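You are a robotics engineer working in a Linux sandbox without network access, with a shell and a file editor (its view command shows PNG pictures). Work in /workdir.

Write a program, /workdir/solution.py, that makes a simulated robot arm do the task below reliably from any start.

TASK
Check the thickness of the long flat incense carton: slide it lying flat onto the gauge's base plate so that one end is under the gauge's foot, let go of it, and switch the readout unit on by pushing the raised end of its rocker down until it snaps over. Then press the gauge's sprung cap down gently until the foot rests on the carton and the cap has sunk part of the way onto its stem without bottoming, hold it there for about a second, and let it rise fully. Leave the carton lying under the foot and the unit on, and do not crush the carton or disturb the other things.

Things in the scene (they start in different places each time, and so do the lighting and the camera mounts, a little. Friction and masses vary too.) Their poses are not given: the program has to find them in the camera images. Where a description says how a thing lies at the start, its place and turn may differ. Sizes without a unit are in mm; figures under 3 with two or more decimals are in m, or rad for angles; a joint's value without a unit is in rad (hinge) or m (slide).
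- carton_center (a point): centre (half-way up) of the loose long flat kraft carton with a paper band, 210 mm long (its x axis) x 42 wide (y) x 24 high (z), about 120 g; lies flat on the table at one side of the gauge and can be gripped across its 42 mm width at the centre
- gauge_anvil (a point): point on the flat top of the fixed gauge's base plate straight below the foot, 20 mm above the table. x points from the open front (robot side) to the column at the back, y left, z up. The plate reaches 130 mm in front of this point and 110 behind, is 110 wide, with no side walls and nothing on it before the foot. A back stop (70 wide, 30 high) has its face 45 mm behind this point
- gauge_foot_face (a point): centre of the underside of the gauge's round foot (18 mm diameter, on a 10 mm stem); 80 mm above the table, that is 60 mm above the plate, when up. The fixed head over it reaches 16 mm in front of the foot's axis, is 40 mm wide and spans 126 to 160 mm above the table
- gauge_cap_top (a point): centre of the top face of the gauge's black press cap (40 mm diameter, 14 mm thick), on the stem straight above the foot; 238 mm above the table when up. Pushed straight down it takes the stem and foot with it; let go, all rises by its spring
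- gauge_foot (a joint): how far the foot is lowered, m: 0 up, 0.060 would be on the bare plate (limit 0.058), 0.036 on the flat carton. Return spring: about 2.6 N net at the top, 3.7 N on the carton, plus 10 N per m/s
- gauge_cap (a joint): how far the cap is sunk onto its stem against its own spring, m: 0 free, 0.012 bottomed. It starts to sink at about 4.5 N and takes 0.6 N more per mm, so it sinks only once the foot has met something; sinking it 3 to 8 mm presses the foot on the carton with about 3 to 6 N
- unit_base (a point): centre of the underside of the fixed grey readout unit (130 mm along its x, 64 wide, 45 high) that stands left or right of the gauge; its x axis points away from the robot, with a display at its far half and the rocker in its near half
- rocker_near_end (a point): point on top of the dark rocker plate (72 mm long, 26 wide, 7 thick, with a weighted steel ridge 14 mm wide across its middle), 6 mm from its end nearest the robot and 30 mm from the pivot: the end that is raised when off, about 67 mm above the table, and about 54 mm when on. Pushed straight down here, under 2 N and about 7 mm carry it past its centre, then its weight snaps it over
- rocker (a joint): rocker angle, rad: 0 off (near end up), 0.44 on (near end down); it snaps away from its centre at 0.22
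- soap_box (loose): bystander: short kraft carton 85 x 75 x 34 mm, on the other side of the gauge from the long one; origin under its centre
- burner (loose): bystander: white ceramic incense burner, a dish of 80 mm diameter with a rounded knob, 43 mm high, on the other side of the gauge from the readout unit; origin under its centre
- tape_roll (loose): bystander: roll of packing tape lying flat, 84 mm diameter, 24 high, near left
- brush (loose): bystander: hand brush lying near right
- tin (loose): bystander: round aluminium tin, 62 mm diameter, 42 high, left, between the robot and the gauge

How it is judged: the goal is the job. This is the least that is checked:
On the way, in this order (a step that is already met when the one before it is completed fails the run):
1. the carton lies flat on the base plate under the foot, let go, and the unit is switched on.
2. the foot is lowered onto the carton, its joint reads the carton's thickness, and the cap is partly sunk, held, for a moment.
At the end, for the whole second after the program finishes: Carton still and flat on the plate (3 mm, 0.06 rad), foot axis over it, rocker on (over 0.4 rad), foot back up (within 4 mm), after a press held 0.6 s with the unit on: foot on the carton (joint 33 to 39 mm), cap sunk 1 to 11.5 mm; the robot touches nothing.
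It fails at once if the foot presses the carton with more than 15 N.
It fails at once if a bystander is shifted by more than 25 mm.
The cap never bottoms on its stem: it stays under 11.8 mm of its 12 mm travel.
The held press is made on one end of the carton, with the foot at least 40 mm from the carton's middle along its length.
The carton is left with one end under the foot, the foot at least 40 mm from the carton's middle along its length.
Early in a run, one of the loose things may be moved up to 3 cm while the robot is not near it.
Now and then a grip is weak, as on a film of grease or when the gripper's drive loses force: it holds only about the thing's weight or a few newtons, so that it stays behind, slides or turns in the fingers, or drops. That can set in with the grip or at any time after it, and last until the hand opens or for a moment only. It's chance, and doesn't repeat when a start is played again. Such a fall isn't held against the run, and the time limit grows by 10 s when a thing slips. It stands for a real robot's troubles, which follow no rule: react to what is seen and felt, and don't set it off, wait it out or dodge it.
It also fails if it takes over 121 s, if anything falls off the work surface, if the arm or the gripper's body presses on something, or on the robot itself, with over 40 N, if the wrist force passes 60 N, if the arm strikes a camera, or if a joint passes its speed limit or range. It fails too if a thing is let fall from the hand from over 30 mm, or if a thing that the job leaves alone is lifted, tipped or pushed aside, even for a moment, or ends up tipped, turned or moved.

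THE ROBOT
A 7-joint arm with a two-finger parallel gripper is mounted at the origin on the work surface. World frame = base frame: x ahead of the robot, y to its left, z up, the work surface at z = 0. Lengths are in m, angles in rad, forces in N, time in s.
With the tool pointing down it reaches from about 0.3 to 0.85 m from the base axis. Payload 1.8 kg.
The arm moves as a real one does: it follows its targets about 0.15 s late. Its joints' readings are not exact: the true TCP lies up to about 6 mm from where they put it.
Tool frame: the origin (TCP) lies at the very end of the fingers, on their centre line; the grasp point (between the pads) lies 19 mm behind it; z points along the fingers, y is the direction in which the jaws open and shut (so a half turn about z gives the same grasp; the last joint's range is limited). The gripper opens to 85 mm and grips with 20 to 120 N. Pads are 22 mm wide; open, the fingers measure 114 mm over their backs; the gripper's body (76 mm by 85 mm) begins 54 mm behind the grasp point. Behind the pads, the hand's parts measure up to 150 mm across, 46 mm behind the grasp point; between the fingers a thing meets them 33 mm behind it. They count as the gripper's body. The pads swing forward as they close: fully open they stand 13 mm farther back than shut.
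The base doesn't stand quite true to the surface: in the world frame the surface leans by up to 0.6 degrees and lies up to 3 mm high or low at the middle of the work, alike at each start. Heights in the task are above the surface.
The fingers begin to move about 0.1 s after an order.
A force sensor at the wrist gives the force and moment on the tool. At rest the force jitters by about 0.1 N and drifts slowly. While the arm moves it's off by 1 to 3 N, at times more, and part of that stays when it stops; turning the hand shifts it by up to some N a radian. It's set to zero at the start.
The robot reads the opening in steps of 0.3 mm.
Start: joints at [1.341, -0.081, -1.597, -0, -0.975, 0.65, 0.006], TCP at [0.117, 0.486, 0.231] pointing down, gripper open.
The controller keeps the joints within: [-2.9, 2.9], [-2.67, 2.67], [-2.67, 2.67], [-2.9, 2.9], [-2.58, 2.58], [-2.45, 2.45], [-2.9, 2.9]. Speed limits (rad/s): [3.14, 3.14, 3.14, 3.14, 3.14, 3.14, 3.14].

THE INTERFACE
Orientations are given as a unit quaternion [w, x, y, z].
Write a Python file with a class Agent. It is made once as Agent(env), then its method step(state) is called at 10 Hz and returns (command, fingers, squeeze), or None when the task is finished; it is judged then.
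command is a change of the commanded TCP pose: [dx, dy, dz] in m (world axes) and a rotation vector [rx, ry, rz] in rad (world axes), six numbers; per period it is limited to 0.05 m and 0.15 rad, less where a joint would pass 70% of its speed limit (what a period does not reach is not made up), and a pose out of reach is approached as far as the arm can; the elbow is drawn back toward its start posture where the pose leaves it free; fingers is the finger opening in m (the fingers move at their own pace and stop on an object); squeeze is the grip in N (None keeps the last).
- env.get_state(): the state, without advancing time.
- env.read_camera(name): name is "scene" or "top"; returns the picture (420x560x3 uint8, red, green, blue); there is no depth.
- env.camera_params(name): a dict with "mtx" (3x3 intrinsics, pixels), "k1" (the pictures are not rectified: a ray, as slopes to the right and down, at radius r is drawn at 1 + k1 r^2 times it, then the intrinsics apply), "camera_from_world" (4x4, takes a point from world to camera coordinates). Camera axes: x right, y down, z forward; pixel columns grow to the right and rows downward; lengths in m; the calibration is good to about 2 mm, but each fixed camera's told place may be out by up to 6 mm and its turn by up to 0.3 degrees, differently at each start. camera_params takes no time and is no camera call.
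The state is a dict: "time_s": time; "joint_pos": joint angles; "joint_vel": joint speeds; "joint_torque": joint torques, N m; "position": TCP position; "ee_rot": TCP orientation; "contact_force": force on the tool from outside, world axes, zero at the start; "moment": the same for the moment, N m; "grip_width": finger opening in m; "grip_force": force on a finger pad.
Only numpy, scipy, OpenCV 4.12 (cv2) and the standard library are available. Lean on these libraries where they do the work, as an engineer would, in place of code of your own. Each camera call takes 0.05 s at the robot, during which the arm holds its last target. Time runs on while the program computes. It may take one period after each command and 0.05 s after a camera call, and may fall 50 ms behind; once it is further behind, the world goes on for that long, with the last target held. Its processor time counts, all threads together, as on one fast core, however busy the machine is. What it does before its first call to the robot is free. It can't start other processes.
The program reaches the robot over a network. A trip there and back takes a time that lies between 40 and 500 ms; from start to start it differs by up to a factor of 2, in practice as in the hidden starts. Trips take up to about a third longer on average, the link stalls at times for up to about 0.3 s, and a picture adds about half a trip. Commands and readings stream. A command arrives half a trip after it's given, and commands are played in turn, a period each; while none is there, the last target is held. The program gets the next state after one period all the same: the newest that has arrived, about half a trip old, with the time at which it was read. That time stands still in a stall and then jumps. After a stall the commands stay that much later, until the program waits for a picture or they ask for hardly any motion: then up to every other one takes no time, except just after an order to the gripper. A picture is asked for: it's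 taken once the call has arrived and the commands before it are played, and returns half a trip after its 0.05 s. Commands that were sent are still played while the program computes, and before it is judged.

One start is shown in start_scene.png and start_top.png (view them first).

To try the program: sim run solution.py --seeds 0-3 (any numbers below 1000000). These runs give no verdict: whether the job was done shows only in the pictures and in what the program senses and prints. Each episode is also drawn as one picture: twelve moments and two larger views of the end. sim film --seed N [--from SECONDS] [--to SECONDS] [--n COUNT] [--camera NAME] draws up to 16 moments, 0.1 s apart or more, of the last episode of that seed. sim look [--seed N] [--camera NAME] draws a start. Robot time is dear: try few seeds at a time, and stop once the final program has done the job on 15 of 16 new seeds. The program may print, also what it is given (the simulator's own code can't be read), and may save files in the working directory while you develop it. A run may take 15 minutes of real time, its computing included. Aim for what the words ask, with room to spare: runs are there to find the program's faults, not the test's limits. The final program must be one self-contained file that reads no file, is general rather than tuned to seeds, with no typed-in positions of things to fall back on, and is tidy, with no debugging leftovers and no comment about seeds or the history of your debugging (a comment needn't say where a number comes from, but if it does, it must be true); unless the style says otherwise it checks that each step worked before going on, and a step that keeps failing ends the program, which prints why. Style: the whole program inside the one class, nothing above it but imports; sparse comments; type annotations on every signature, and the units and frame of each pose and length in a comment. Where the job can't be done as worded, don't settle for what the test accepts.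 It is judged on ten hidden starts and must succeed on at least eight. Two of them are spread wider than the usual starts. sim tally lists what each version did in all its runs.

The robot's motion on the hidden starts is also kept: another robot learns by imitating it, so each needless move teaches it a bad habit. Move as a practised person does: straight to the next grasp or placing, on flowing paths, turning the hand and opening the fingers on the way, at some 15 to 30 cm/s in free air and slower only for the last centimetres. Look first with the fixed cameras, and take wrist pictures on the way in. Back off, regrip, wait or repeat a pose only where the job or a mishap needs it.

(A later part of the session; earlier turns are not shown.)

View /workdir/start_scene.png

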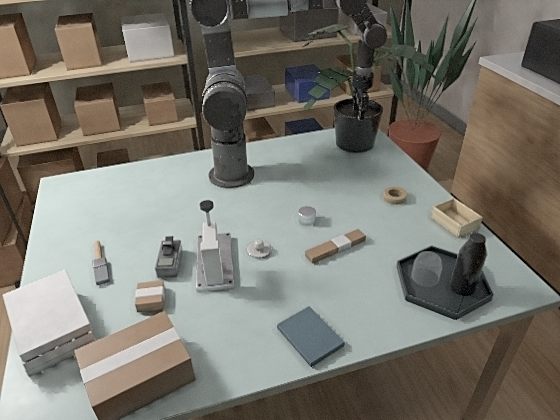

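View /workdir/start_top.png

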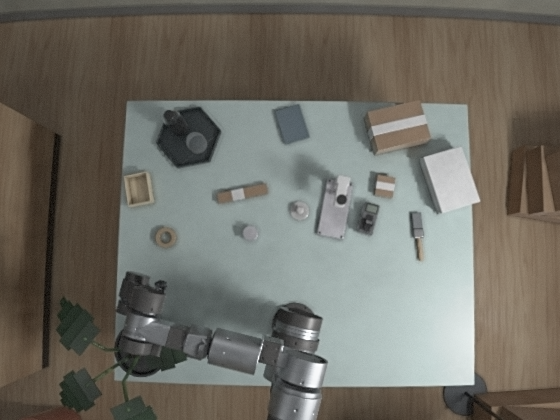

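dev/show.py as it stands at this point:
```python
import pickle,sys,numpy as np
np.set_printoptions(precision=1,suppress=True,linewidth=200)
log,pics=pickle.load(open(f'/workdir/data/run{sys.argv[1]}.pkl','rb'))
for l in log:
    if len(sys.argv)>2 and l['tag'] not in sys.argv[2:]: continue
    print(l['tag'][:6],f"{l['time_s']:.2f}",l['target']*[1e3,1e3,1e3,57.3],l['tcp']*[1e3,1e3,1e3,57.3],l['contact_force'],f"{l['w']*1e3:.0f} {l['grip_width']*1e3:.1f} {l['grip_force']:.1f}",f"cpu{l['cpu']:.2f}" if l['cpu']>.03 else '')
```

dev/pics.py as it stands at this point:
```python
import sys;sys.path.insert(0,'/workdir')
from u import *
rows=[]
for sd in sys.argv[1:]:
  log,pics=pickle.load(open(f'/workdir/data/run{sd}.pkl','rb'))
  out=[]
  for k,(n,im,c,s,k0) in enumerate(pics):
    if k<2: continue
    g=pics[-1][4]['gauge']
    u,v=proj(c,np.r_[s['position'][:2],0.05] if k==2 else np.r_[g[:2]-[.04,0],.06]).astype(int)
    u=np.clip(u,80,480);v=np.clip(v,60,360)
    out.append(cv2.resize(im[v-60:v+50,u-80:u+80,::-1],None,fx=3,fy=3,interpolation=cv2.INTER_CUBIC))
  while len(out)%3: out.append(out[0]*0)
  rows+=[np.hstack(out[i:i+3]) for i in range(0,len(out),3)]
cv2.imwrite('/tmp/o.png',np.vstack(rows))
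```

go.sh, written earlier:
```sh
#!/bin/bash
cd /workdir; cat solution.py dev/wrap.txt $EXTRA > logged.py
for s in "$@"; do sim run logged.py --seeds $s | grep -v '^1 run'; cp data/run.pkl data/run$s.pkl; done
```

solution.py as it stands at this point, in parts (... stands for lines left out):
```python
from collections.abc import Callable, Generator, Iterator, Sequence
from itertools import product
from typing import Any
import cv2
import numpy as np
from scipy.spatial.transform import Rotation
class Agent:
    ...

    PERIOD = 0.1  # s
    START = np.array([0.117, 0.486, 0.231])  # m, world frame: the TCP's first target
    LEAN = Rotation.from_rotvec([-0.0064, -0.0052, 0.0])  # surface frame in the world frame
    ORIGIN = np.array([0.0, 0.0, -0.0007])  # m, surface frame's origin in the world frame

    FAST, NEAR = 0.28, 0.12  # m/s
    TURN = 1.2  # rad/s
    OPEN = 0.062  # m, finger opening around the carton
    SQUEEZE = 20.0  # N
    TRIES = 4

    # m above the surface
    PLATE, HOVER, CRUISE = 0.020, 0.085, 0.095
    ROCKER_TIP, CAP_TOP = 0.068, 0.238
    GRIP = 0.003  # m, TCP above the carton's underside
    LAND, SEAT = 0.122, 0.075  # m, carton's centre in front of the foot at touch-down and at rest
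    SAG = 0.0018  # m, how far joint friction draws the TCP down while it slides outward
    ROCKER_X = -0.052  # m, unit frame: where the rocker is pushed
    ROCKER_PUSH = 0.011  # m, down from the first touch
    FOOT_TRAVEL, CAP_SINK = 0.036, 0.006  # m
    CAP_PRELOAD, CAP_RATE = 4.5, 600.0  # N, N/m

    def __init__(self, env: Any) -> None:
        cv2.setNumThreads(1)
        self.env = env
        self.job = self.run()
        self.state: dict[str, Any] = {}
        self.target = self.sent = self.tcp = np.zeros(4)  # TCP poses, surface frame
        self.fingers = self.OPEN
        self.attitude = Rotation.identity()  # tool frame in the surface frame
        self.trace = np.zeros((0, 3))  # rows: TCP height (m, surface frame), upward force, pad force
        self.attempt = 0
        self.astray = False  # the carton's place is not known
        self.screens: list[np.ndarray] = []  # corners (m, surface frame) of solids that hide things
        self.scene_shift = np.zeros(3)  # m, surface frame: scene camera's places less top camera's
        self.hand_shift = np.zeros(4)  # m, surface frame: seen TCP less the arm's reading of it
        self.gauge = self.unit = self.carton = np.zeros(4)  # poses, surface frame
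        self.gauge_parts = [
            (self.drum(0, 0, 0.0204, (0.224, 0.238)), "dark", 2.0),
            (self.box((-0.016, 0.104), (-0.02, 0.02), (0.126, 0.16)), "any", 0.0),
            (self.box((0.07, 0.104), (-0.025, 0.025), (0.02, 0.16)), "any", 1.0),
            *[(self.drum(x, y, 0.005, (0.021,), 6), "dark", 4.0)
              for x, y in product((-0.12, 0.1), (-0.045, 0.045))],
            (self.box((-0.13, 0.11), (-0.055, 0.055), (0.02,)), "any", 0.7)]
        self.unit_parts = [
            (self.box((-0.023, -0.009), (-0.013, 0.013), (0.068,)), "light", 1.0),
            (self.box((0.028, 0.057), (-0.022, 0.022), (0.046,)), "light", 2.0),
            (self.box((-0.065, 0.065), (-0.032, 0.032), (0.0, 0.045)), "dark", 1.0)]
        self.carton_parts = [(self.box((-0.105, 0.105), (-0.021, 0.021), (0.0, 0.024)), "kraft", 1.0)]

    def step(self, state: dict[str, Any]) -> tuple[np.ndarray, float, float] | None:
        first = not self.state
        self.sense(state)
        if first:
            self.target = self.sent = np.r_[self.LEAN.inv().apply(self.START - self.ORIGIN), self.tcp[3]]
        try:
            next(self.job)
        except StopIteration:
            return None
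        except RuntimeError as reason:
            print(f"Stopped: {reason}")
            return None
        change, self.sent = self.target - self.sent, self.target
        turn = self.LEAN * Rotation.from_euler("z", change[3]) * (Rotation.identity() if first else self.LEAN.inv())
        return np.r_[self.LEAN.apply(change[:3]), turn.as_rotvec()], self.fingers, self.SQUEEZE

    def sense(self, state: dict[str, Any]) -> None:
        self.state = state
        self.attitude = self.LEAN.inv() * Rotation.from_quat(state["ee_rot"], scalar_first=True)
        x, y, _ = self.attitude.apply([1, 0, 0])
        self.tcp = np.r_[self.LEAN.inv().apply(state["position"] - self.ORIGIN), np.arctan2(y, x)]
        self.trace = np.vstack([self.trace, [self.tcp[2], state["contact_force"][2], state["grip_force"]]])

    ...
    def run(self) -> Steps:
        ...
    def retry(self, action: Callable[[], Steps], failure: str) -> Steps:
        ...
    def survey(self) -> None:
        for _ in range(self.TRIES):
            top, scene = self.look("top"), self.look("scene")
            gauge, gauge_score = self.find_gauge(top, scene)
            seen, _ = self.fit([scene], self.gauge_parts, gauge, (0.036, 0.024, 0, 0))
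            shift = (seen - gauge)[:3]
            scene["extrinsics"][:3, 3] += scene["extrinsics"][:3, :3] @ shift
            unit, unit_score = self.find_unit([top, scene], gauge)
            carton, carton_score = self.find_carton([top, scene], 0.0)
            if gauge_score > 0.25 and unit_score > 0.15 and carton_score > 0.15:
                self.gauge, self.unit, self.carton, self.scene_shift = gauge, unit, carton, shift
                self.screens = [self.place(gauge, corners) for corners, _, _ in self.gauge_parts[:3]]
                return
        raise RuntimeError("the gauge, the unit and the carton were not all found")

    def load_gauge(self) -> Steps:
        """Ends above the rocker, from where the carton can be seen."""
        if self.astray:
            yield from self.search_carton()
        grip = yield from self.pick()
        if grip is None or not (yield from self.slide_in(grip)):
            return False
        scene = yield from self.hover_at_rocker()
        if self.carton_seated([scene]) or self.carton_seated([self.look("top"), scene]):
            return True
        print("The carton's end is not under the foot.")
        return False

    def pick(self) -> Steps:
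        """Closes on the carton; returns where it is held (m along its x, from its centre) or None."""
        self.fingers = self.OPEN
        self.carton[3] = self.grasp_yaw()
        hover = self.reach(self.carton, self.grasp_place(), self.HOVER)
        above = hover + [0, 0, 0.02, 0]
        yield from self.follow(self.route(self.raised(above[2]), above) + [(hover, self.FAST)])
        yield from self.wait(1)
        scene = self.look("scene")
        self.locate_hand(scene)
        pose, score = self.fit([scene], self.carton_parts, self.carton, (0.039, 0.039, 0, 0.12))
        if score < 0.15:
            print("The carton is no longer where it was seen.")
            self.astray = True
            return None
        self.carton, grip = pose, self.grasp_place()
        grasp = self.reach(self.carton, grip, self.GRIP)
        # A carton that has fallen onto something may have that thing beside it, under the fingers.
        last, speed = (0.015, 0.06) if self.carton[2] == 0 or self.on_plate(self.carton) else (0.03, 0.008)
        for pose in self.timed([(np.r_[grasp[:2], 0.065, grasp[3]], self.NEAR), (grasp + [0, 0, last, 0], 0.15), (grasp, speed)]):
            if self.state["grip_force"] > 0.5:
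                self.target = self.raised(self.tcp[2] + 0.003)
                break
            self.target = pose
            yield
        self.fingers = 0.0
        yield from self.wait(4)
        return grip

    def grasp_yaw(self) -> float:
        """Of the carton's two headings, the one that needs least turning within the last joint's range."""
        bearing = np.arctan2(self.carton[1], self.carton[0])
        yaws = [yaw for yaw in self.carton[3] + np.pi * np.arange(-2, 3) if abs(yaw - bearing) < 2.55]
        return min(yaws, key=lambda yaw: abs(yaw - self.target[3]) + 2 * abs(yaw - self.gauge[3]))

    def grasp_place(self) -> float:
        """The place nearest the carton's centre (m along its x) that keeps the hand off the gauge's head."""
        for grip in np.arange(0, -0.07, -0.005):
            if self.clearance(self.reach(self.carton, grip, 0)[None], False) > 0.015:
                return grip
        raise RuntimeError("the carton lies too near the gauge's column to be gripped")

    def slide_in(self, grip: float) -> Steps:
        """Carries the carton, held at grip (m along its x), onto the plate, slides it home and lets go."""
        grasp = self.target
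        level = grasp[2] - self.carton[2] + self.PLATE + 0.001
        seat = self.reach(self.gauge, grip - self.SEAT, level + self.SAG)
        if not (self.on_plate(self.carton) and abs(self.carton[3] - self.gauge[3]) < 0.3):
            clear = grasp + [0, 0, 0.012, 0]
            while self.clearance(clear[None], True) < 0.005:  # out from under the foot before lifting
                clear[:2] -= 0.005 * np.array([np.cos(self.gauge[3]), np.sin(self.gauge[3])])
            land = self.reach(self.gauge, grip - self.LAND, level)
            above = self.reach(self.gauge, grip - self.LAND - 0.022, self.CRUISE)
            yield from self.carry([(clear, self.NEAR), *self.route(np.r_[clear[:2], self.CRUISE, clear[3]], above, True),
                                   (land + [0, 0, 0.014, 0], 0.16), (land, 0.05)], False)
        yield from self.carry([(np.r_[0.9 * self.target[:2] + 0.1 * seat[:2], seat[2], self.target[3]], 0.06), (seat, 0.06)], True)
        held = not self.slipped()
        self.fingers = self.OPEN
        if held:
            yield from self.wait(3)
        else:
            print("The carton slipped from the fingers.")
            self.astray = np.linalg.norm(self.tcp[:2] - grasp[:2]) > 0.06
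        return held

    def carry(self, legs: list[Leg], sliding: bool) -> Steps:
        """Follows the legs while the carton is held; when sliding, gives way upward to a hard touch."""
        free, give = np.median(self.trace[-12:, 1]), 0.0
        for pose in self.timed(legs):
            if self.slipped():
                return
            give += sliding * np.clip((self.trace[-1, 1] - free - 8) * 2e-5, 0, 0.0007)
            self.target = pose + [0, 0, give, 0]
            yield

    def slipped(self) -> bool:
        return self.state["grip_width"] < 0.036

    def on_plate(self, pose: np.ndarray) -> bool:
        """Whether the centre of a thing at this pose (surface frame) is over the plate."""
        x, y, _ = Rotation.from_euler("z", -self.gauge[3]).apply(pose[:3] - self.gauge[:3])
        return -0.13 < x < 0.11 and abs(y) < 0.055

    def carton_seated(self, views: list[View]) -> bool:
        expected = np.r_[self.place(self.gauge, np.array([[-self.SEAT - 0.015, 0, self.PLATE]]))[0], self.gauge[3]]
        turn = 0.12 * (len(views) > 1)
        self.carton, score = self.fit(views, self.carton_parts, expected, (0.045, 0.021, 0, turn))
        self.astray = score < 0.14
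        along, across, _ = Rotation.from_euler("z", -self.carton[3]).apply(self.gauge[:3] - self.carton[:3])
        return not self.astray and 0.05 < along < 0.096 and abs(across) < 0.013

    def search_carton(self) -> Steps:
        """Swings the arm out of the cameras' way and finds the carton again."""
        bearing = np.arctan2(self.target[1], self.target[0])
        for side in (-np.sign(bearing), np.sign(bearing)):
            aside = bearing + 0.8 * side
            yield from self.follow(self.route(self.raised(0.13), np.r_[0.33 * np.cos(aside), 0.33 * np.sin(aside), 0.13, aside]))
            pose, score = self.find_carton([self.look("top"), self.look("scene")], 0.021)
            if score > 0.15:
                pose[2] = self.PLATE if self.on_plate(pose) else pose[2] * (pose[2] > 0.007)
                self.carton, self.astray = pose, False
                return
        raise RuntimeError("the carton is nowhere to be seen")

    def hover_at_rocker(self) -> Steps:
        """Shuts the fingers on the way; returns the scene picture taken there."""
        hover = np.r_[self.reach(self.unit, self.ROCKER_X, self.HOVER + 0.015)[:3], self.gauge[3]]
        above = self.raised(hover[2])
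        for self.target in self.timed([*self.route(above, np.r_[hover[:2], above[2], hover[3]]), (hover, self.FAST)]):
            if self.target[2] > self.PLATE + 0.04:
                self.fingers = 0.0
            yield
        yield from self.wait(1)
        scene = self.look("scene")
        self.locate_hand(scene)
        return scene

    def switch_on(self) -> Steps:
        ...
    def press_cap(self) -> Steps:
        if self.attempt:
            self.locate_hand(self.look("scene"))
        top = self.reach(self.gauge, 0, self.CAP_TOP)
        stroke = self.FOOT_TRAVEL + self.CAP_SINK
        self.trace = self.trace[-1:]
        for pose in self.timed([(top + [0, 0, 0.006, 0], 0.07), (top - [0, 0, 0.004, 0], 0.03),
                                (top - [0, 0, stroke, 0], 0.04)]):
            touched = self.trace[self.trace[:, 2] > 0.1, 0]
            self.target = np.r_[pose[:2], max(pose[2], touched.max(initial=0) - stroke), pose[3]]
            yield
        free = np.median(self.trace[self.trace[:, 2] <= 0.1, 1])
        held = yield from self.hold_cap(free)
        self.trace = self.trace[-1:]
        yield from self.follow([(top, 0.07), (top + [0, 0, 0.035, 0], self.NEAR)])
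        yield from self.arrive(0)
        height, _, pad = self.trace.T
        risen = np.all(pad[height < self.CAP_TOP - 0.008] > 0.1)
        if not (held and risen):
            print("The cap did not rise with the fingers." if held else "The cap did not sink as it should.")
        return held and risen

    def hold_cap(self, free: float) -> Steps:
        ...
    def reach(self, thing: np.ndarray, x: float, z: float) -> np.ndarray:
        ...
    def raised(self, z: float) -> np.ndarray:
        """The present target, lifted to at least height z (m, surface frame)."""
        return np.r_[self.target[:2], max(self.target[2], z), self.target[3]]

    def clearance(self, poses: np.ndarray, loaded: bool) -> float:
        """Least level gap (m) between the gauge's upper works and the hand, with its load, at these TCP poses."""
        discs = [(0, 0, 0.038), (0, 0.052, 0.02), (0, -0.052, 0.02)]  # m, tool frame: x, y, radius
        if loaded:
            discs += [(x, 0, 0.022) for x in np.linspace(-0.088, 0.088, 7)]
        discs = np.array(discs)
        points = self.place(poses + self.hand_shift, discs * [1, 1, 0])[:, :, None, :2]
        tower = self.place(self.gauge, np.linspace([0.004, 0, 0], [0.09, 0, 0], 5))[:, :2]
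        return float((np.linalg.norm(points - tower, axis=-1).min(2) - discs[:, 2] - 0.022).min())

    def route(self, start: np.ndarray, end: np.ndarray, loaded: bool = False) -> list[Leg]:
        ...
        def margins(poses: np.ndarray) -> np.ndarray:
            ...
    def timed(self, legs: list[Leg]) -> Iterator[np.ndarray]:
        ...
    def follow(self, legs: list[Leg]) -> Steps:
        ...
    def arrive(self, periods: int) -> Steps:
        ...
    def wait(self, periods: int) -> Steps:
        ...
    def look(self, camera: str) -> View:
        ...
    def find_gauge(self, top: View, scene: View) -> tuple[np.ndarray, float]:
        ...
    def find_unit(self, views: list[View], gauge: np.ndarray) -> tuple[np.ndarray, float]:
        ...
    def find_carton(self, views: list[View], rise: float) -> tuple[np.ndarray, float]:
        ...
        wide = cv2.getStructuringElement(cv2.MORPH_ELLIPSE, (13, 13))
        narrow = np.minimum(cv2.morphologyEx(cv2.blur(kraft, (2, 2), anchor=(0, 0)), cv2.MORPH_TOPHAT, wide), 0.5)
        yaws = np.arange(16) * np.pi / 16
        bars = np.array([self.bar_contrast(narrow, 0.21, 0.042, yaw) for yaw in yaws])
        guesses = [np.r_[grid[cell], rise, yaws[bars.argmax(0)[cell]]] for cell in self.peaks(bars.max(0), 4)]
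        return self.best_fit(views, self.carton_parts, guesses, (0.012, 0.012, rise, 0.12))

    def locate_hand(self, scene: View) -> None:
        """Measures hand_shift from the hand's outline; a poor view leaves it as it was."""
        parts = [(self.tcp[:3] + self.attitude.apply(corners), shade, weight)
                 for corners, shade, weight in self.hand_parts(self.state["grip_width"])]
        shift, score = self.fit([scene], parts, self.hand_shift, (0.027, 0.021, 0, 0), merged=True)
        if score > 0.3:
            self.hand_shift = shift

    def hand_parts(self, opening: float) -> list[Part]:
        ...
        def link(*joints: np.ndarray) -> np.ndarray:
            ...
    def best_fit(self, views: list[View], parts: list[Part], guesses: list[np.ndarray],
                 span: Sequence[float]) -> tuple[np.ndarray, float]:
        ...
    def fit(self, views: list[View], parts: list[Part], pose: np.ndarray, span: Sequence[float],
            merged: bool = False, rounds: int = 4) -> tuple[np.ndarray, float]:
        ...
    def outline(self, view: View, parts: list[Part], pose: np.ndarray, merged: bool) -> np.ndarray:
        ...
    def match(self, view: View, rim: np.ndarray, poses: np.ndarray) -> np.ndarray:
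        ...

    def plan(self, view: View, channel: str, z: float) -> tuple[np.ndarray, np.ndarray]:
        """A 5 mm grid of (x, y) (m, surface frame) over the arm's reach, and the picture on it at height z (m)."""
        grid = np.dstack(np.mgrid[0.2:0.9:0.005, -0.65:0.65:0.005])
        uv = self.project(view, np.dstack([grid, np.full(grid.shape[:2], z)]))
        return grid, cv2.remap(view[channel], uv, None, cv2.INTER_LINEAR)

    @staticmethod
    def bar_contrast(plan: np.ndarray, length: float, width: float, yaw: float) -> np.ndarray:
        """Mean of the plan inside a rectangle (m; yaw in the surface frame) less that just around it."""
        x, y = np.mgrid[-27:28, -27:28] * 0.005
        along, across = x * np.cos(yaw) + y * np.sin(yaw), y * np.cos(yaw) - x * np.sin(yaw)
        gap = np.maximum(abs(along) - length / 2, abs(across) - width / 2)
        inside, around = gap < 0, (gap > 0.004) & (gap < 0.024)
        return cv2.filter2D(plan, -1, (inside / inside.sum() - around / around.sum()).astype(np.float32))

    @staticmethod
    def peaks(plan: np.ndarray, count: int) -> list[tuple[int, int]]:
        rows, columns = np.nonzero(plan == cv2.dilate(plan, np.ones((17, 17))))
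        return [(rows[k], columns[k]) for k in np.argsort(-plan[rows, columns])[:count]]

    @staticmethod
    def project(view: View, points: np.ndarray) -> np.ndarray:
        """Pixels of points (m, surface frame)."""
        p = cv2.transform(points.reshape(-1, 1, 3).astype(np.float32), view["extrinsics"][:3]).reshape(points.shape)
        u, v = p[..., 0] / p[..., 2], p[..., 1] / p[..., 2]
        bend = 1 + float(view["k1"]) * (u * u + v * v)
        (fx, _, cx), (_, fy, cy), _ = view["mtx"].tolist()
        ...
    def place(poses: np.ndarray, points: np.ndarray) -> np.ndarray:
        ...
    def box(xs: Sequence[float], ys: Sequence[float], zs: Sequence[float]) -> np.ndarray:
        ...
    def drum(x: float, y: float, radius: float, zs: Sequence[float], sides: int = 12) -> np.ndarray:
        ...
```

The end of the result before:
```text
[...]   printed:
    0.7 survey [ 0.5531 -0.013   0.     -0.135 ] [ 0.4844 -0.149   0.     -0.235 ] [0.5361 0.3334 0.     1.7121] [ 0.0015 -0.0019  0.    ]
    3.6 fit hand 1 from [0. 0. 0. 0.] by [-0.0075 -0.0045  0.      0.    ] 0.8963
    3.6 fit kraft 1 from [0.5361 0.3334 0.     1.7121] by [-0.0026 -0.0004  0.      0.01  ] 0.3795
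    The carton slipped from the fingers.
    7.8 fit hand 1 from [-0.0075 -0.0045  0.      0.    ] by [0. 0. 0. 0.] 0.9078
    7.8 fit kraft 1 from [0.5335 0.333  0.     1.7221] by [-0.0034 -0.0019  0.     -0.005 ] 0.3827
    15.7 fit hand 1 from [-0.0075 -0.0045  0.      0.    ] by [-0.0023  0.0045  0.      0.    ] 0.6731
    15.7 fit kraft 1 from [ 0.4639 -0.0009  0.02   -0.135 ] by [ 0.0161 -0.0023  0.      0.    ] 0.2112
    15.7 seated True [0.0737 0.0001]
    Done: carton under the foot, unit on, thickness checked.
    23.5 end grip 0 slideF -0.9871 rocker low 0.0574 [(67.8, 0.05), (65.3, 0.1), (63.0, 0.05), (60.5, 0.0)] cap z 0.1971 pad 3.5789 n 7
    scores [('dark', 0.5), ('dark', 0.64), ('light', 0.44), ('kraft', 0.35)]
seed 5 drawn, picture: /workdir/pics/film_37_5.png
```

```bash
cd /workdir; python -c "
import pickle,numpy as np
log,_=pickle.load(open('data/run2.pkl','rb'))
print([(l['tag'],round(l['time_s'],1),l['joint_vel'].round(1)) for l in log if abs(l['joint_vel']).max()>1.3][:4])"; python dev/show.py 5 carry slide_in | tail -18
for c in "7 14" "9 17" "13 24"; do set -- $c; (cat dev/mis_drop.txt; echo "AT,DUR=$2,3") > /tmp/x.txt; EXTRA=/tmp/x.txt dev/go.sh $1; done; cd dev; python pics.py 7 9 13
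```

View /tmp/o.png

```text
[('carry', 7.3, array([ 0.3, -0.5, -0.5,  0. , -0.2, -0.1,  1.3])), ('carry', 7.4, array([ 0.4, -0.5, -0.5,  0. , -0.2, -0.2,  1.5])), ('carry', 7.5, array([ 0.4, -0.5, -0.4, -0. , -0.2, -0.1,  1.6])), ('carry', 7.6, array([ 0.5, -0.4, -0.4, -0. , -0.2, -0.1,  1.7]))]
carry 12.07 [439.7   7.9  26.1  -7.7] [433.3  12.9  79.7  -6.7] [ 2.7 -0.6 -0.6] 0 41.3 21.2 
carry 12.17 [439.7   7.9  24.5  -7.7] [434.3  10.6  64.3  -7.4] [ 2.1 -1.2 -0.8] 0 41.3 21.2 
carry 12.28 [439.7   7.9  24.   -7.7] [435.7   9.3  48.   -7.6] [ 2.5 -0.9 -1.5] 0 41.3 21.2 
carry 12.38 [440.4   7.8  24.2  -7.7] [437.8   8.7  38.   -7.7] [ 2.5 -1.2 -1.2] 0 41.3 21.2 
carry 12.46 [442.3   7.6  24.6  -7.7] [438.8   8.5  32.4  -7.7] [ 2.4 -0.9 -1.4] 0 41.3 21.2 
carry 12.57 [446.1   7.1  25.2  -7.7] [439.4   8.4  27.8  -7.8] [ 1.7 -1.  -1.2] 0 41.3 21.2 
carry 12.68 [451.3   6.3  25.6  -7.7] [439.7   8.3  25.8  -7.8] [ 2.1 -1.1 -1. ] 0 41.3 21.2 
carry 12.78 [457.2   5.5  25.8  -7.7] [439.8   8.3  25.1  -7.8] [ 2.  -1.2 -0.7] 0 41.3 21.2 
carry 12.87 [463.2   4.7  25.8  -7.7] [440.2   8.2  24.6  -7.8] [ 2.2 -0.9 -0.6] 0 41.3 21.2 
carry 12.97 [469.1   3.9  25.8  -7.7] [440.3   8.   23.6  -7.7] [-0.5 -0.3  4.5] 0 41.3 21.7 
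carry 13.07 [475.    3.1  25.8  -7.7] [442.8   7.4  23.6  -7.8] [ 0.  -0.8  4.7] 0 41.3 21.7 
carry 13.18 [480.1   2.4  25.8  -7.7] [448.2   6.7  23.7  -7.8] [ 0.8 -1.   1.1] 0 41.3 21.4 
carry 13.28 [483.9   1.9  25.8  -7.7] [454.4   5.9  24.2  -7.8] [ 1.6 -1.1 -0.3] 0 41.3 21.3 
carry 13.38 [485.7   1.7  25.8  -7.7] [460.8   5.1  24.7  -7.8] [ 1.9 -0.7 -1. ] 0 41.3 21.2 
carry 13.47 [486.3   1.6  25.8  -7.7] [466.9   4.3  25.   -7.8] [ 2.  -0.9 -0.6] 0 41.3 21.2 
slide_ 13.57 [486.3   1.6  25.8  -7.7] [473.1   3.5  25.4  -7.8] [ 1.8 -1.1 -1. ] 62 41.3 21.2 
slide_ 13.67 [486.3   1.6  25.8  -7.7] [478.1   2.8  25.6  -7.8] [ 2.  -1.2 -1.2] 62 41.3 21.2 
slide_ 13.77 [486.3   1.6  25.8  -7.7] [482.2   2.3  25.7  -7.8] [ 2.2 -1.2 -1.2] 62 41.3 21.2 
seed 7: ran (30.21 s, 0.29 s of it while the program computed)
  peaks (forces smoothed over 0.04 s; joint_speed as a share of its limit): {'wrist_N': 7.23, 'joint_speed': 0.29}
  printed:
    0.7 survey [ 0.6108  0.1204  0.     -0.16  ] [ 0.6064  0.265   0.     -0.085 ] [ 0.4016 -0.3959  0.      2.7239] [-0.0041  0.006   0.    ]
    5.2 fit hand 1 from [0. 0. 0. 0.] by [-0.0056  0.0019  0.      0.    ] 0.843
    5.2 fit kraft 1 from [ 0.4016 -0.3959  0.     -0.4177] by [-0.0165 -0.0094  0.      0.005 ] 0.3006
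    The carton slipped from the fingers.
    11.4 fit kraft 2 from [ 0.424  -0.188   0.003   2.7889] by [-0.0015  0.0004 -0.0007 -0.02  ] 0.3429
    13.3 fit hand 1 from [-0.0056  0.0019  0.      0.    ] by [-0.0004 -0.0008  0.      0.    ] 0.8269
    13.3 fit kraft 1 from [ 0.4225 -0.1876  0.     -0.3727] by [-0.0019 -0.0015  0.      0.005 ] 0.3295
    20.8 fit hand 1 from [-0.006   0.0011  0.      0.    ] by [ 0.0011 -0.0049  0.      0.    ] 0.895
    20.8 fit kraft 1 from [ 0.5219  0.1347  0.02   -0.16  ] by [ 0.0184 -0.0023  0.      0.    ] 0.2651
    20.8 seated True [ 0.0715 -0.0007]
    Done: carton under the foot, unit on, thickness checked.
    28.4 end grip 0 slideF -1.1476 rocker low 0.0574 [(67.2, 0.1), (64.8, 0.08), (62.0, 0.03)] cap z 0.1972 pad 3.5826 n 7
    scores [('dark', 0.57), ('dark', 0.56), ('light', 0.42), ('kraft', 0.33)]
seed 7 drawn, picture: /workdir/pics/film_38_7.png
seed 9: stopped at 16.09 s: the force at the wrist passed 60 N (16.09 s, 0.21 s of it while the program computed)
  peaks (forces smoothed over 0.04 s; joint_speed as a share of its limit): {'wrist_N': 60.08, 'joint_speed': 0.55}
  printed:
    0.9 survey [0.5285 0.0831 0.     0.16  ] [ 0.5209 -0.0594  0.      0.265 ] [ 0.5008 -0.287   0.      1.6058] [-0.0056  0.0015  0.    ]
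    5.2 fit hand 1 from [0. 0. 0. 0.] by [-0.0038  0.0053  0.      0.    ] 0.905
    5.2 fit kraft 1 from [ 0.5008 -0.287   0.      1.6058] by [0.0184 0.0068 0.     0.    ] 0.3824
    The carton slipped from the fingers.
    12.3 fit kraft 2 from [ 0.409  -0.012   0.      0.1563] by [-0.0015 -0.0011 -0.0023 -0.005 ] 0.3066
    14.5 fit hand 1 from [-0.0038  0.0053  0.      0.    ] by [ 0.0041 -0.0026  0.      0.    ] 0.8571
    14.5 fit kraft 1 from [ 0.4075 -0.0131 -0.      0.1513] by [-0.0041 -0.0015  0.      0.    ] 0.3022
seed 9 drawn, picture: /workdir/pics/film_39_9.png
seed 13: ran (22.23 s, 0.08 s of it while the program computed)
  peaks (forces smoothed over 0.04 s; joint_speed as a share of its limit): {'wrist_N': 31.57, 'joint_speed': 0.55}
  printed:
    0.6 survey [ 0.5984 -0.0178  0.     -0.145 ] [ 0.5939  0.1298  0.     -0.28  ] [ 0.5284 -0.3331  0.      1.4908] [-0.0026 -0.003   0.    ]
    4.9 fit hand 1 from [0. 0. 0. 0.] by [-0.0064  0.0064  0.      0.    ] 0.9386
    4.9 fit kraft 1 from [ 0.5284 -0.3331  0.      1.4908] by [-0.0079 -0.027   0.     -0.005 ] 0.3462
    12.8 fit hand 1 from [-0.0064  0.0064  0.      0.    ] by [ 0.0053 -0.006   0.      0.    ] 0.8154
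    12.8 fit kraft 1 from [ 0.5093 -0.0047  0.02   -0.145 ] by [ 0.0131 -0.0041  0.      0.    ] 0.2302
    12.8 seated True [0.0764 0.0022]
    Done: carton under the foot, unit on, thickness checked.
    20.5 end grip 0 slideF 15.8238 rocker low 0.0574 [(66.9, 0.19), (64.3, 0.07), (61.8, 0.02)] cap z 0.1972 pad 3.5694 n 7
    scores [('dark', 0.44), ('dark', 0.6), ('light', 0.43), ('kraft', 0.33)]
seed 13 drawn, picture: /workdir/pics/film_40_13.png
```

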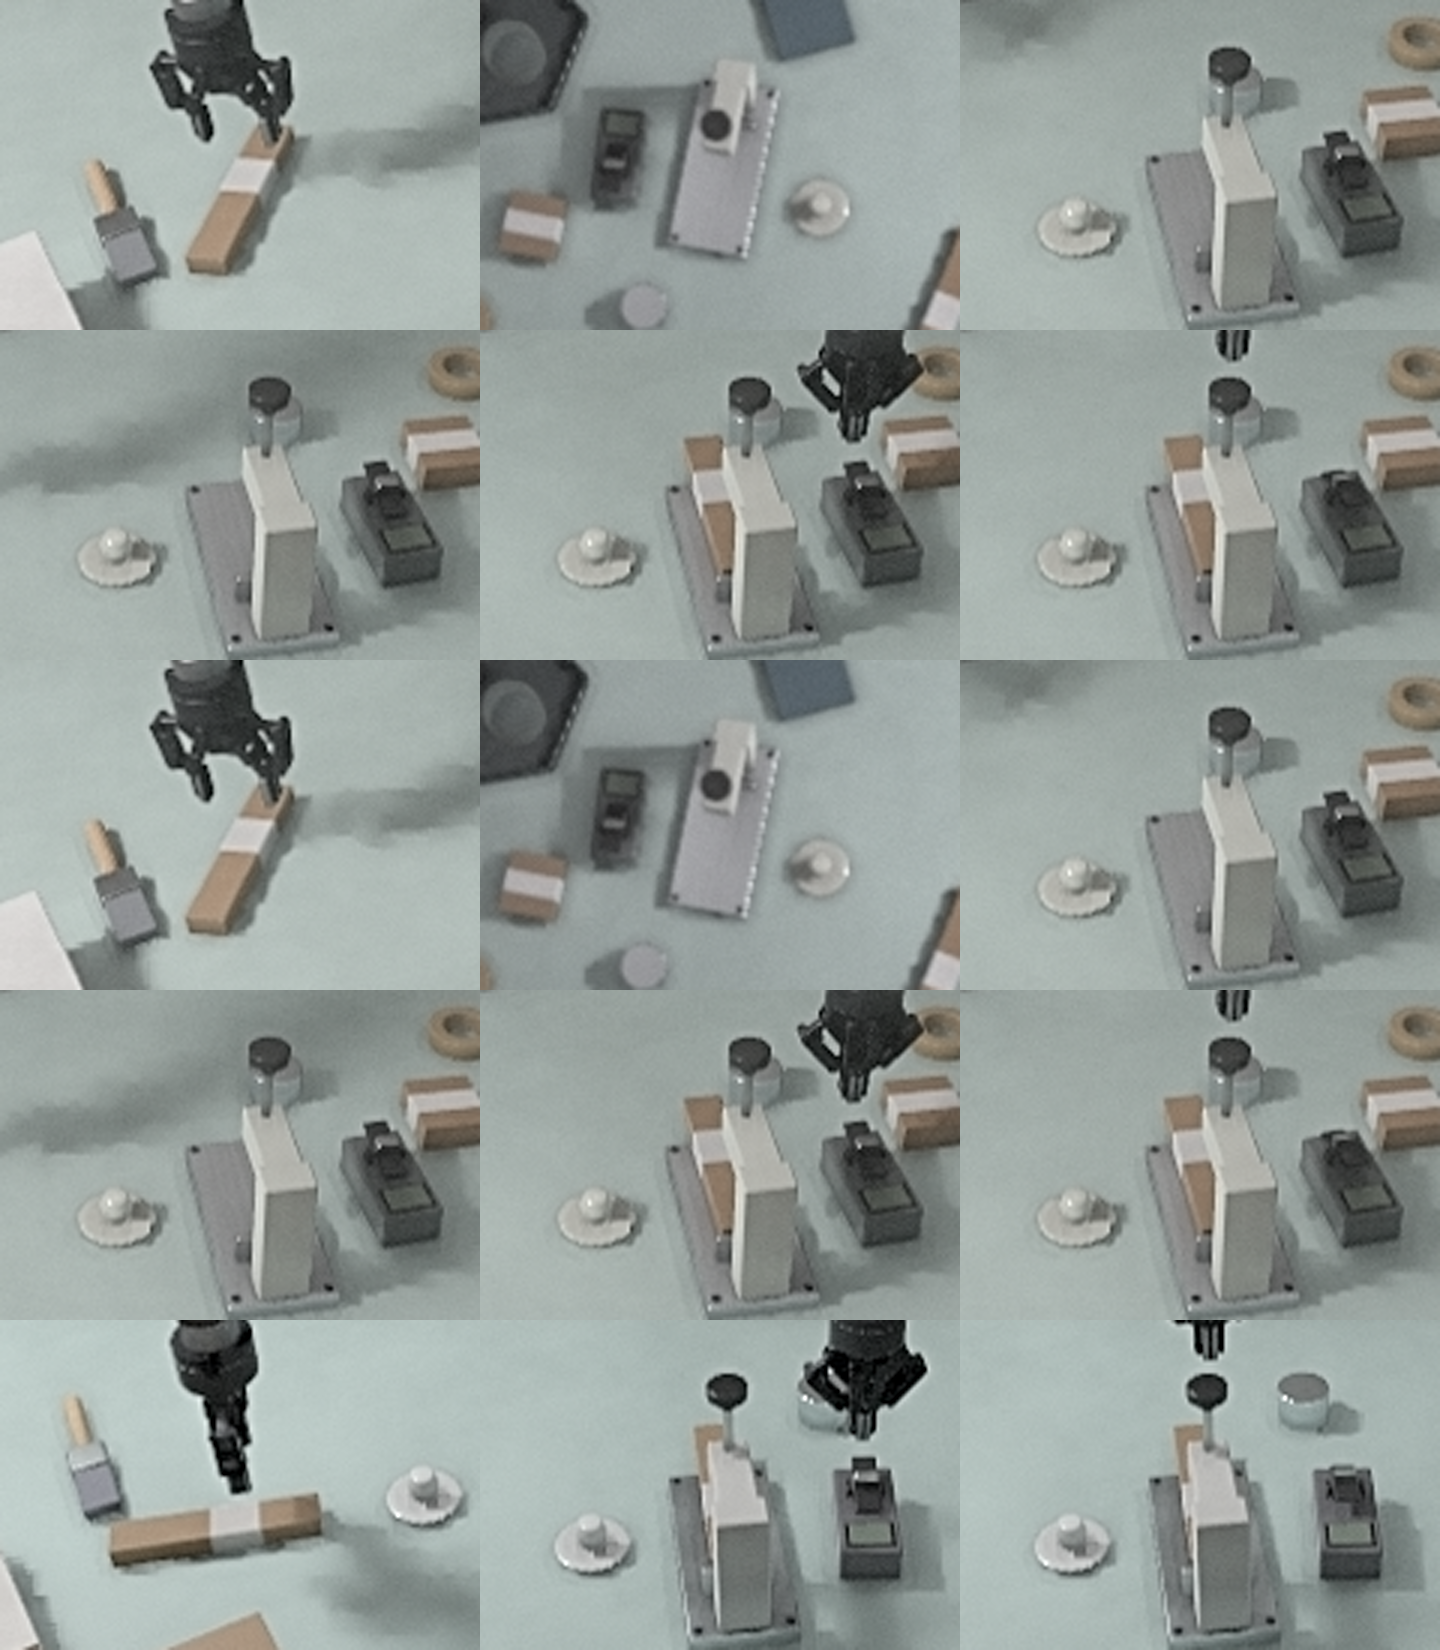

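```bash
cd /workdir; python - <<'E'
s=open('solution.py').read()
a=s.index('    def load_gauge('); b=s.index('    def carry(')
s=s[:a]+'''    def load_gauge(self) -> Steps:
        """Ends above the rocker, from where the carton can be seen."""
        if self.astray:
            yield from self.search_carton()
        if not ((yield from self.pick()) and (yield from self.slide_in())):
            return False
        scene = yield from self.hover_at_rocker()
        if self.carton_seated([scene]) or self.carton_seated([self.look("top"), scene]):
            return True
        print("The carton's end is not under the foot.")
        return False

    def pick(self) -> Steps:
        self.fingers = self.OPEN
        self.choose_grasp()
        hover = self.reach(self.carton, self.grip, self.HOVER)
        above = hover + [0, 0, 0.02, 0]
        yield from self.follow(self.route(self.raised(above[2]), above) + [(hover, self.FAST)])
        yield from self.wait(1)
        scene = self.look("scene")
        self.locate_hand(scene)
        pose, score = self.fit([scene], self.carton_parts, self.carton, (0.039, 0.039, 0, 0.12))
        if score < 0.15:
            print("The carton is no longer where it was seen.")
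            self.astray = True
            return False
        self.carton = pose
        free = self.choose_grasp()
        grasp = self.reach(self.carton, self.grip, self.GRIP)
        slow, speed = (grasp[2] + 0.015, 0.06) if free else (0.048, 0.008)
        for pose in self.timed([(self.at(grasp, hover[2] - 0.02), self.NEAR), (self.at(grasp, slow), 0.15), (grasp, speed)]):
            if self.state["grip_force"] > 0.5:  # a fingertip has met something
                self.target = self.raised(self.tcp[2] + 0.003)
                break
            self.target = pose
            yield
        self.fingers = 0.0
        yield from self.wait(4)
        return True

    def choose_grasp(self) -> bool:
        """Picks the carton's leading end and the place to hold it; tells whether the fingers have room there."""
        clutter = self.clutter[~(self.on_plate(self.clutter) & self.on_plate(self.carton[:3]))]
        bearing = np.arctan2(self.carton[1], self.carton[0])
        options = []
        for yaw, grip in product(self.carton[3] + np.pi * np.arange(-2, 3), np.arange(0, -0.075, -0.005)):
            pose = np.r_[self.carton[:3], yaw]
            # The last joint stands at bearing - yaw.
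            if abs(yaw - bearing) < 2.55 and self.clearance(self.reach(pose, grip, 0)[None], False) > 0.015:
                in_way = int(np.all(abs(self.local(pose, clutter)[:, :2] - [grip, 0]) < [0.016, 0.05], axis=1).sum())
                turning = abs(yaw - self.target[3]) + 2 * abs(yaw - self.gauge[3])
                options.append((turning + 2 * in_way - 40 * grip, yaw, grip, in_way))
        if not options:
            raise RuntimeError("the carton lies too near the gauge's column to be gripped")
        _, self.carton[3], self.grip, in_way = min(options)
        return in_way < 2

    def slide_in(self) -> Steps:
        """Carries the carton onto the plate, slides it home and lets go."""
        grasp = self.target
        level = grasp[2] - self.carton[2] + self.PLATE + 0.001  # the arm stops 1 mm short at the grasp
        if not (self.on_plate(self.carton[:3]) and abs(self.carton[3] - self.gauge[3]) < 0.3):
            clear = grasp + [0, 0, 0.012, 0]
            while self.clearance(clear[None], True) < 0.005:  # out from under the foot before lifting
                clear[:2] -= 0.005 * np.array([np.cos(self.gauge[3]), np.sin(self.gauge[3])])
            land = self.reach(self.gauge, self.grip - self.LAND, level)
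            above = self.reach(self.gauge, self.grip - self.LAND - 0.022, self.CRUISE)
            yield from self.carry([(clear, self.NEAR), *self.route(self.at(clear, self.CRUISE), above, True),
                                   (land + [0, 0, 0.022, 0], 0.16), (land, 0.03)], False)
        seat = self.reach(self.gauge, self.grip - self.SEAT, level + 0.0005)
        start = self.at(0.9 * self.target + 0.1 * seat, level + self.SAG)
        yield from self.carry([(start, 0.06), (seat, 0.06)], True)
        held = not self.slipped()
        self.fingers = self.OPEN
        if held:
            yield from self.wait(3)
        else:
            print("The carton slipped from the fingers.")
            self.astray = np.linalg.norm(self.tcp[:2] - grasp[:2]) > 0.06
            self.target = self.raised(min(self.tcp[2], self.target[2] + 0.03))
            yield
        return held

'''+s[b:]
a=s.index('    def on_plate('); b=s.index('    def carton_seated')
s=s[:a]+'''    def on_plate(self, points: np.ndarray) -> np.ndarray:
        """Which points (m, surface frame) are over the gauge's plate."""
        x, y, _ = self.local(self.gauge, points).T
        return (abs(x + 0.01) < 0.12) & (abs(y) < 0.055)

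'''+s[b:]
s=s.replace('''Rotation.from_euler("z", -self.carton[3]).apply(self.gauge[:3] - self.carton[:3])''','self.local(self.carton, self.gauge[:3])')
s=s.replace('''            pose, score = self.find_carton([self.look("top"), self.look("scene")], 0.021)
''','''            top = self.look("top")
            pose, score = self.find_carton([top, self.look("scene")], 0.021)
''').replace("if self.on_plate(pose) else","if self.on_plate(pose[:3]) else").replace('''pose, False
''','''pose, False
                self.map_clutter(top)
''')
s=s.replace('''self.gauge_parts[:3]]
''','''self.gauge_parts[:3]]
                self.map_clutter(top)
''')
s=s.replace("self.target = self.sent = np.r_","self.target = self.sent = np.r_")
s=s.replace("        self.attitude = Rotation.identity()  # tool frame in the surface frame\n","")
s=s.replace('''        self.attitude = self.LEAN.inv() * Rotation.from_quat(state["ee_rot"], scalar_first=True)
        x, y, _ = self.attitude.apply([1, 0, 0])''','''        x, y, _ = (self.LEAN.inv() * Rotation.from_quat(state["ee_rot"], scalar_first=True)).apply([1, 0, 0])''')
s=s.replace("        self.attempt = 0\n","        self.attempt = 0\n        self.grip = 0.0  # m, carton's frame: where along its x it is held\n        self.clutter = np.zeros((0, 3))  # m, surface frame: points on things other than the carton\n")
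s=s.replace('''        parts = [(self.tcp[:3] + self.attitude.apply(corners), shade, weight)
                 for corners, shade, weight in self.hand_parts(self.state["grip_width"])]''','''        tcp = self.target + np.clip(self.tcp - self.target, -0.002, 0.002)  # the reading may be an old one
        parts = [(self.place(tcp, corners * [1, -1, -1]), shade, weight)
                 for corners, shade, weight in self.hand_parts(self.fingers)]''')
s=s.replace('''    def locate_hand(''','''    def map_clutter(self, top: View) -> None:
        """Marks what lacks the surface's hue, which shadows keep."""
        grid, hue = self.plan(top, "kraft", 0.02)
        hue = cv2.GaussianBlur(hue, (0, 0), 0.7)
        points = np.insert(grid[hue > np.median(hue) + 0.07], 2, 0, axis=1)
        self.clutter = points[np.any(abs(self.local(self.carton, points)[:, :2]) > [0.117, 0.034], axis=1)]

    def locate_hand(''')
s=s.replace('''        return np.r_[self.target[:2], max(self.target[2], z), self.target[3]]
''','''        return self.at(self.target, max(self.target[2], z))

    @staticmethod
    def at(pose: np.ndarray, z: float) -> np.ndarray:
        """The pose at another height z (m, surface frame)."""
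        return np.r_[pose[:2], z, pose[3]]
''')
s=s.replace('''    @staticmethod
    def box(''','''    @staticmethod
    def local(pose: np.ndarray, points: np.ndarray) -> np.ndarray:
        """Points (m, surface frame) in the frame of a thing at this pose."""
        return (points - pose[:3]) @ Rotation.from_euler("z", pose[3]).as_matrix()

    @staticmethod
    def box(''')
s=s.replace("[(x, 0, 0.022) for x","[(x - self.grip, 0, 0.022) for x").replace("TURN = 1.2","TURN = 1.1").replace("SAG = 0.0018","SAG = 0.0015")
s=s.replace("np.r_[hover[:2], above[2], hover[3]]","self.at(hover, above[2])").replace("np.r_[pose[:2], max(pose[2], touched.max(initial=0) - stroke), pose[3]]","self.at(pose, max(pose[2], touched.max(initial=0) - stroke))")
open('solution.py','w').write(s)
w=open('dev/wrap.txt').read()
w=w.replace("        if r is None:\n","        if len(self.log)%10==0: pickle.dump((self.log,self.pics),open('/workdir/data/run.pkl','wb'))\n        if r is None:\n")
w=w.replace("    def step(self,s):","""    def choose_grasp(self):
        r=super().choose_grasp()
        if self.grip or not r: self.note('grasp',self.carton,self.grip,r)
        return r
    def step(self,s):""")
w=w.replace("l['tag']=='slide_in'][10:-3]","l['tag']=='carry'][8:]").replace("l['tag']=='slide_in'][-16:]","l['tag'] in('slide_in','carry')][-22:]")
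open('dev/wrap.txt','w').write(w)
E
cd dev; cat > off2.py <<'E'
exec(open('off.py').read().split('out=[]')[0])
out=[]
for s in range(24):
    d=load(s);A=Agent(Env(d));A.survey();A.target=np.array([.117,.486,.23,1.33])
    t=time.process_time();f=A.choose_grasp();print(s,f,A.grip,A.carton,round(time.process_time()-t,3))
    im=cv2.resize(d['top'][...,::-1],None,fx=2,fy=2);v=A.look('top')
    for p in A.project(v,A.clutter+[0,0,.02]): im[int(p[1]*2+1),int(p[0]*2+1)]=(0,0,255)
    out.append(im[280:560,300:900])
cv2.imwrite('/tmp/o.png',np.vstack([np.hstack(out[i:i+3]) for i in range(0,18,3)]))
E
python off2.py
```

View /tmp/o.png

```text
0 True 0.0 [ 0.413 -0.311  0.    -0.775] 0.027
1 True 0.0 [0.557 0.362 0.    1.223] 0.047
2 True 0.0 [ 0.501 -0.245  0.     1.304] 0.036
3 True 0.0 [0.437 0.42  0.    0.937] 0.023
4 True 0.0 [ 0.445 -0.273  0.    -0.967] 0.026
5 True 0.0 [0.536 0.333 0.    1.712] 0.042
6 True 0.0 [ 0.491 -0.237  0.     0.065] 0.023
7 True 0.0 [ 0.402 -0.396  0.    -0.423] 0.023
8 True 0.0 [ 0.458 -0.269  0.     1.802] 0.045
9 True 0.0 [ 0.501 -0.287  0.     1.606] 0.045
10 True 0.0 [ 0.595 -0.257  0.    -1.208] 0.045
11 True 0.0 [ 0.349 -0.425  0.    -1.027] 0.022
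12 True 0.0 [ 0.49  -0.352  0.    -1.148] 0.022
13 True 0.0 [ 0.528 -0.334  0.     1.491] 0.048
14 True 0.0 [0.555 0.29  0.    0.74 ] 0.025
15 True 0.0 [ 0.523 -0.37   0.    -0.76 ] 0.026
16 True 0.0 [ 0.532 -0.357  0.     0.504] 0.046
17 True 0.0 [ 0.525 -0.28   0.     0.388] 0.044
18 True 0.0 [ 0.584 -0.403  0.     0.281] 0.043
19 True 0.0 [ 0.469  0.265  0.    -1.243] 0.032
20 True 0.0 [ 0.383 -0.355  0.     1.641] 0.041
21 True 0.0 [0.411 0.253 0.    0.805] 0.024
22 True 0.0 [ 0.487  0.22   0.    -0.649] 0.045
23 True 0.0 [ 0.471 -0.308  0.     0.875] 0.043
```

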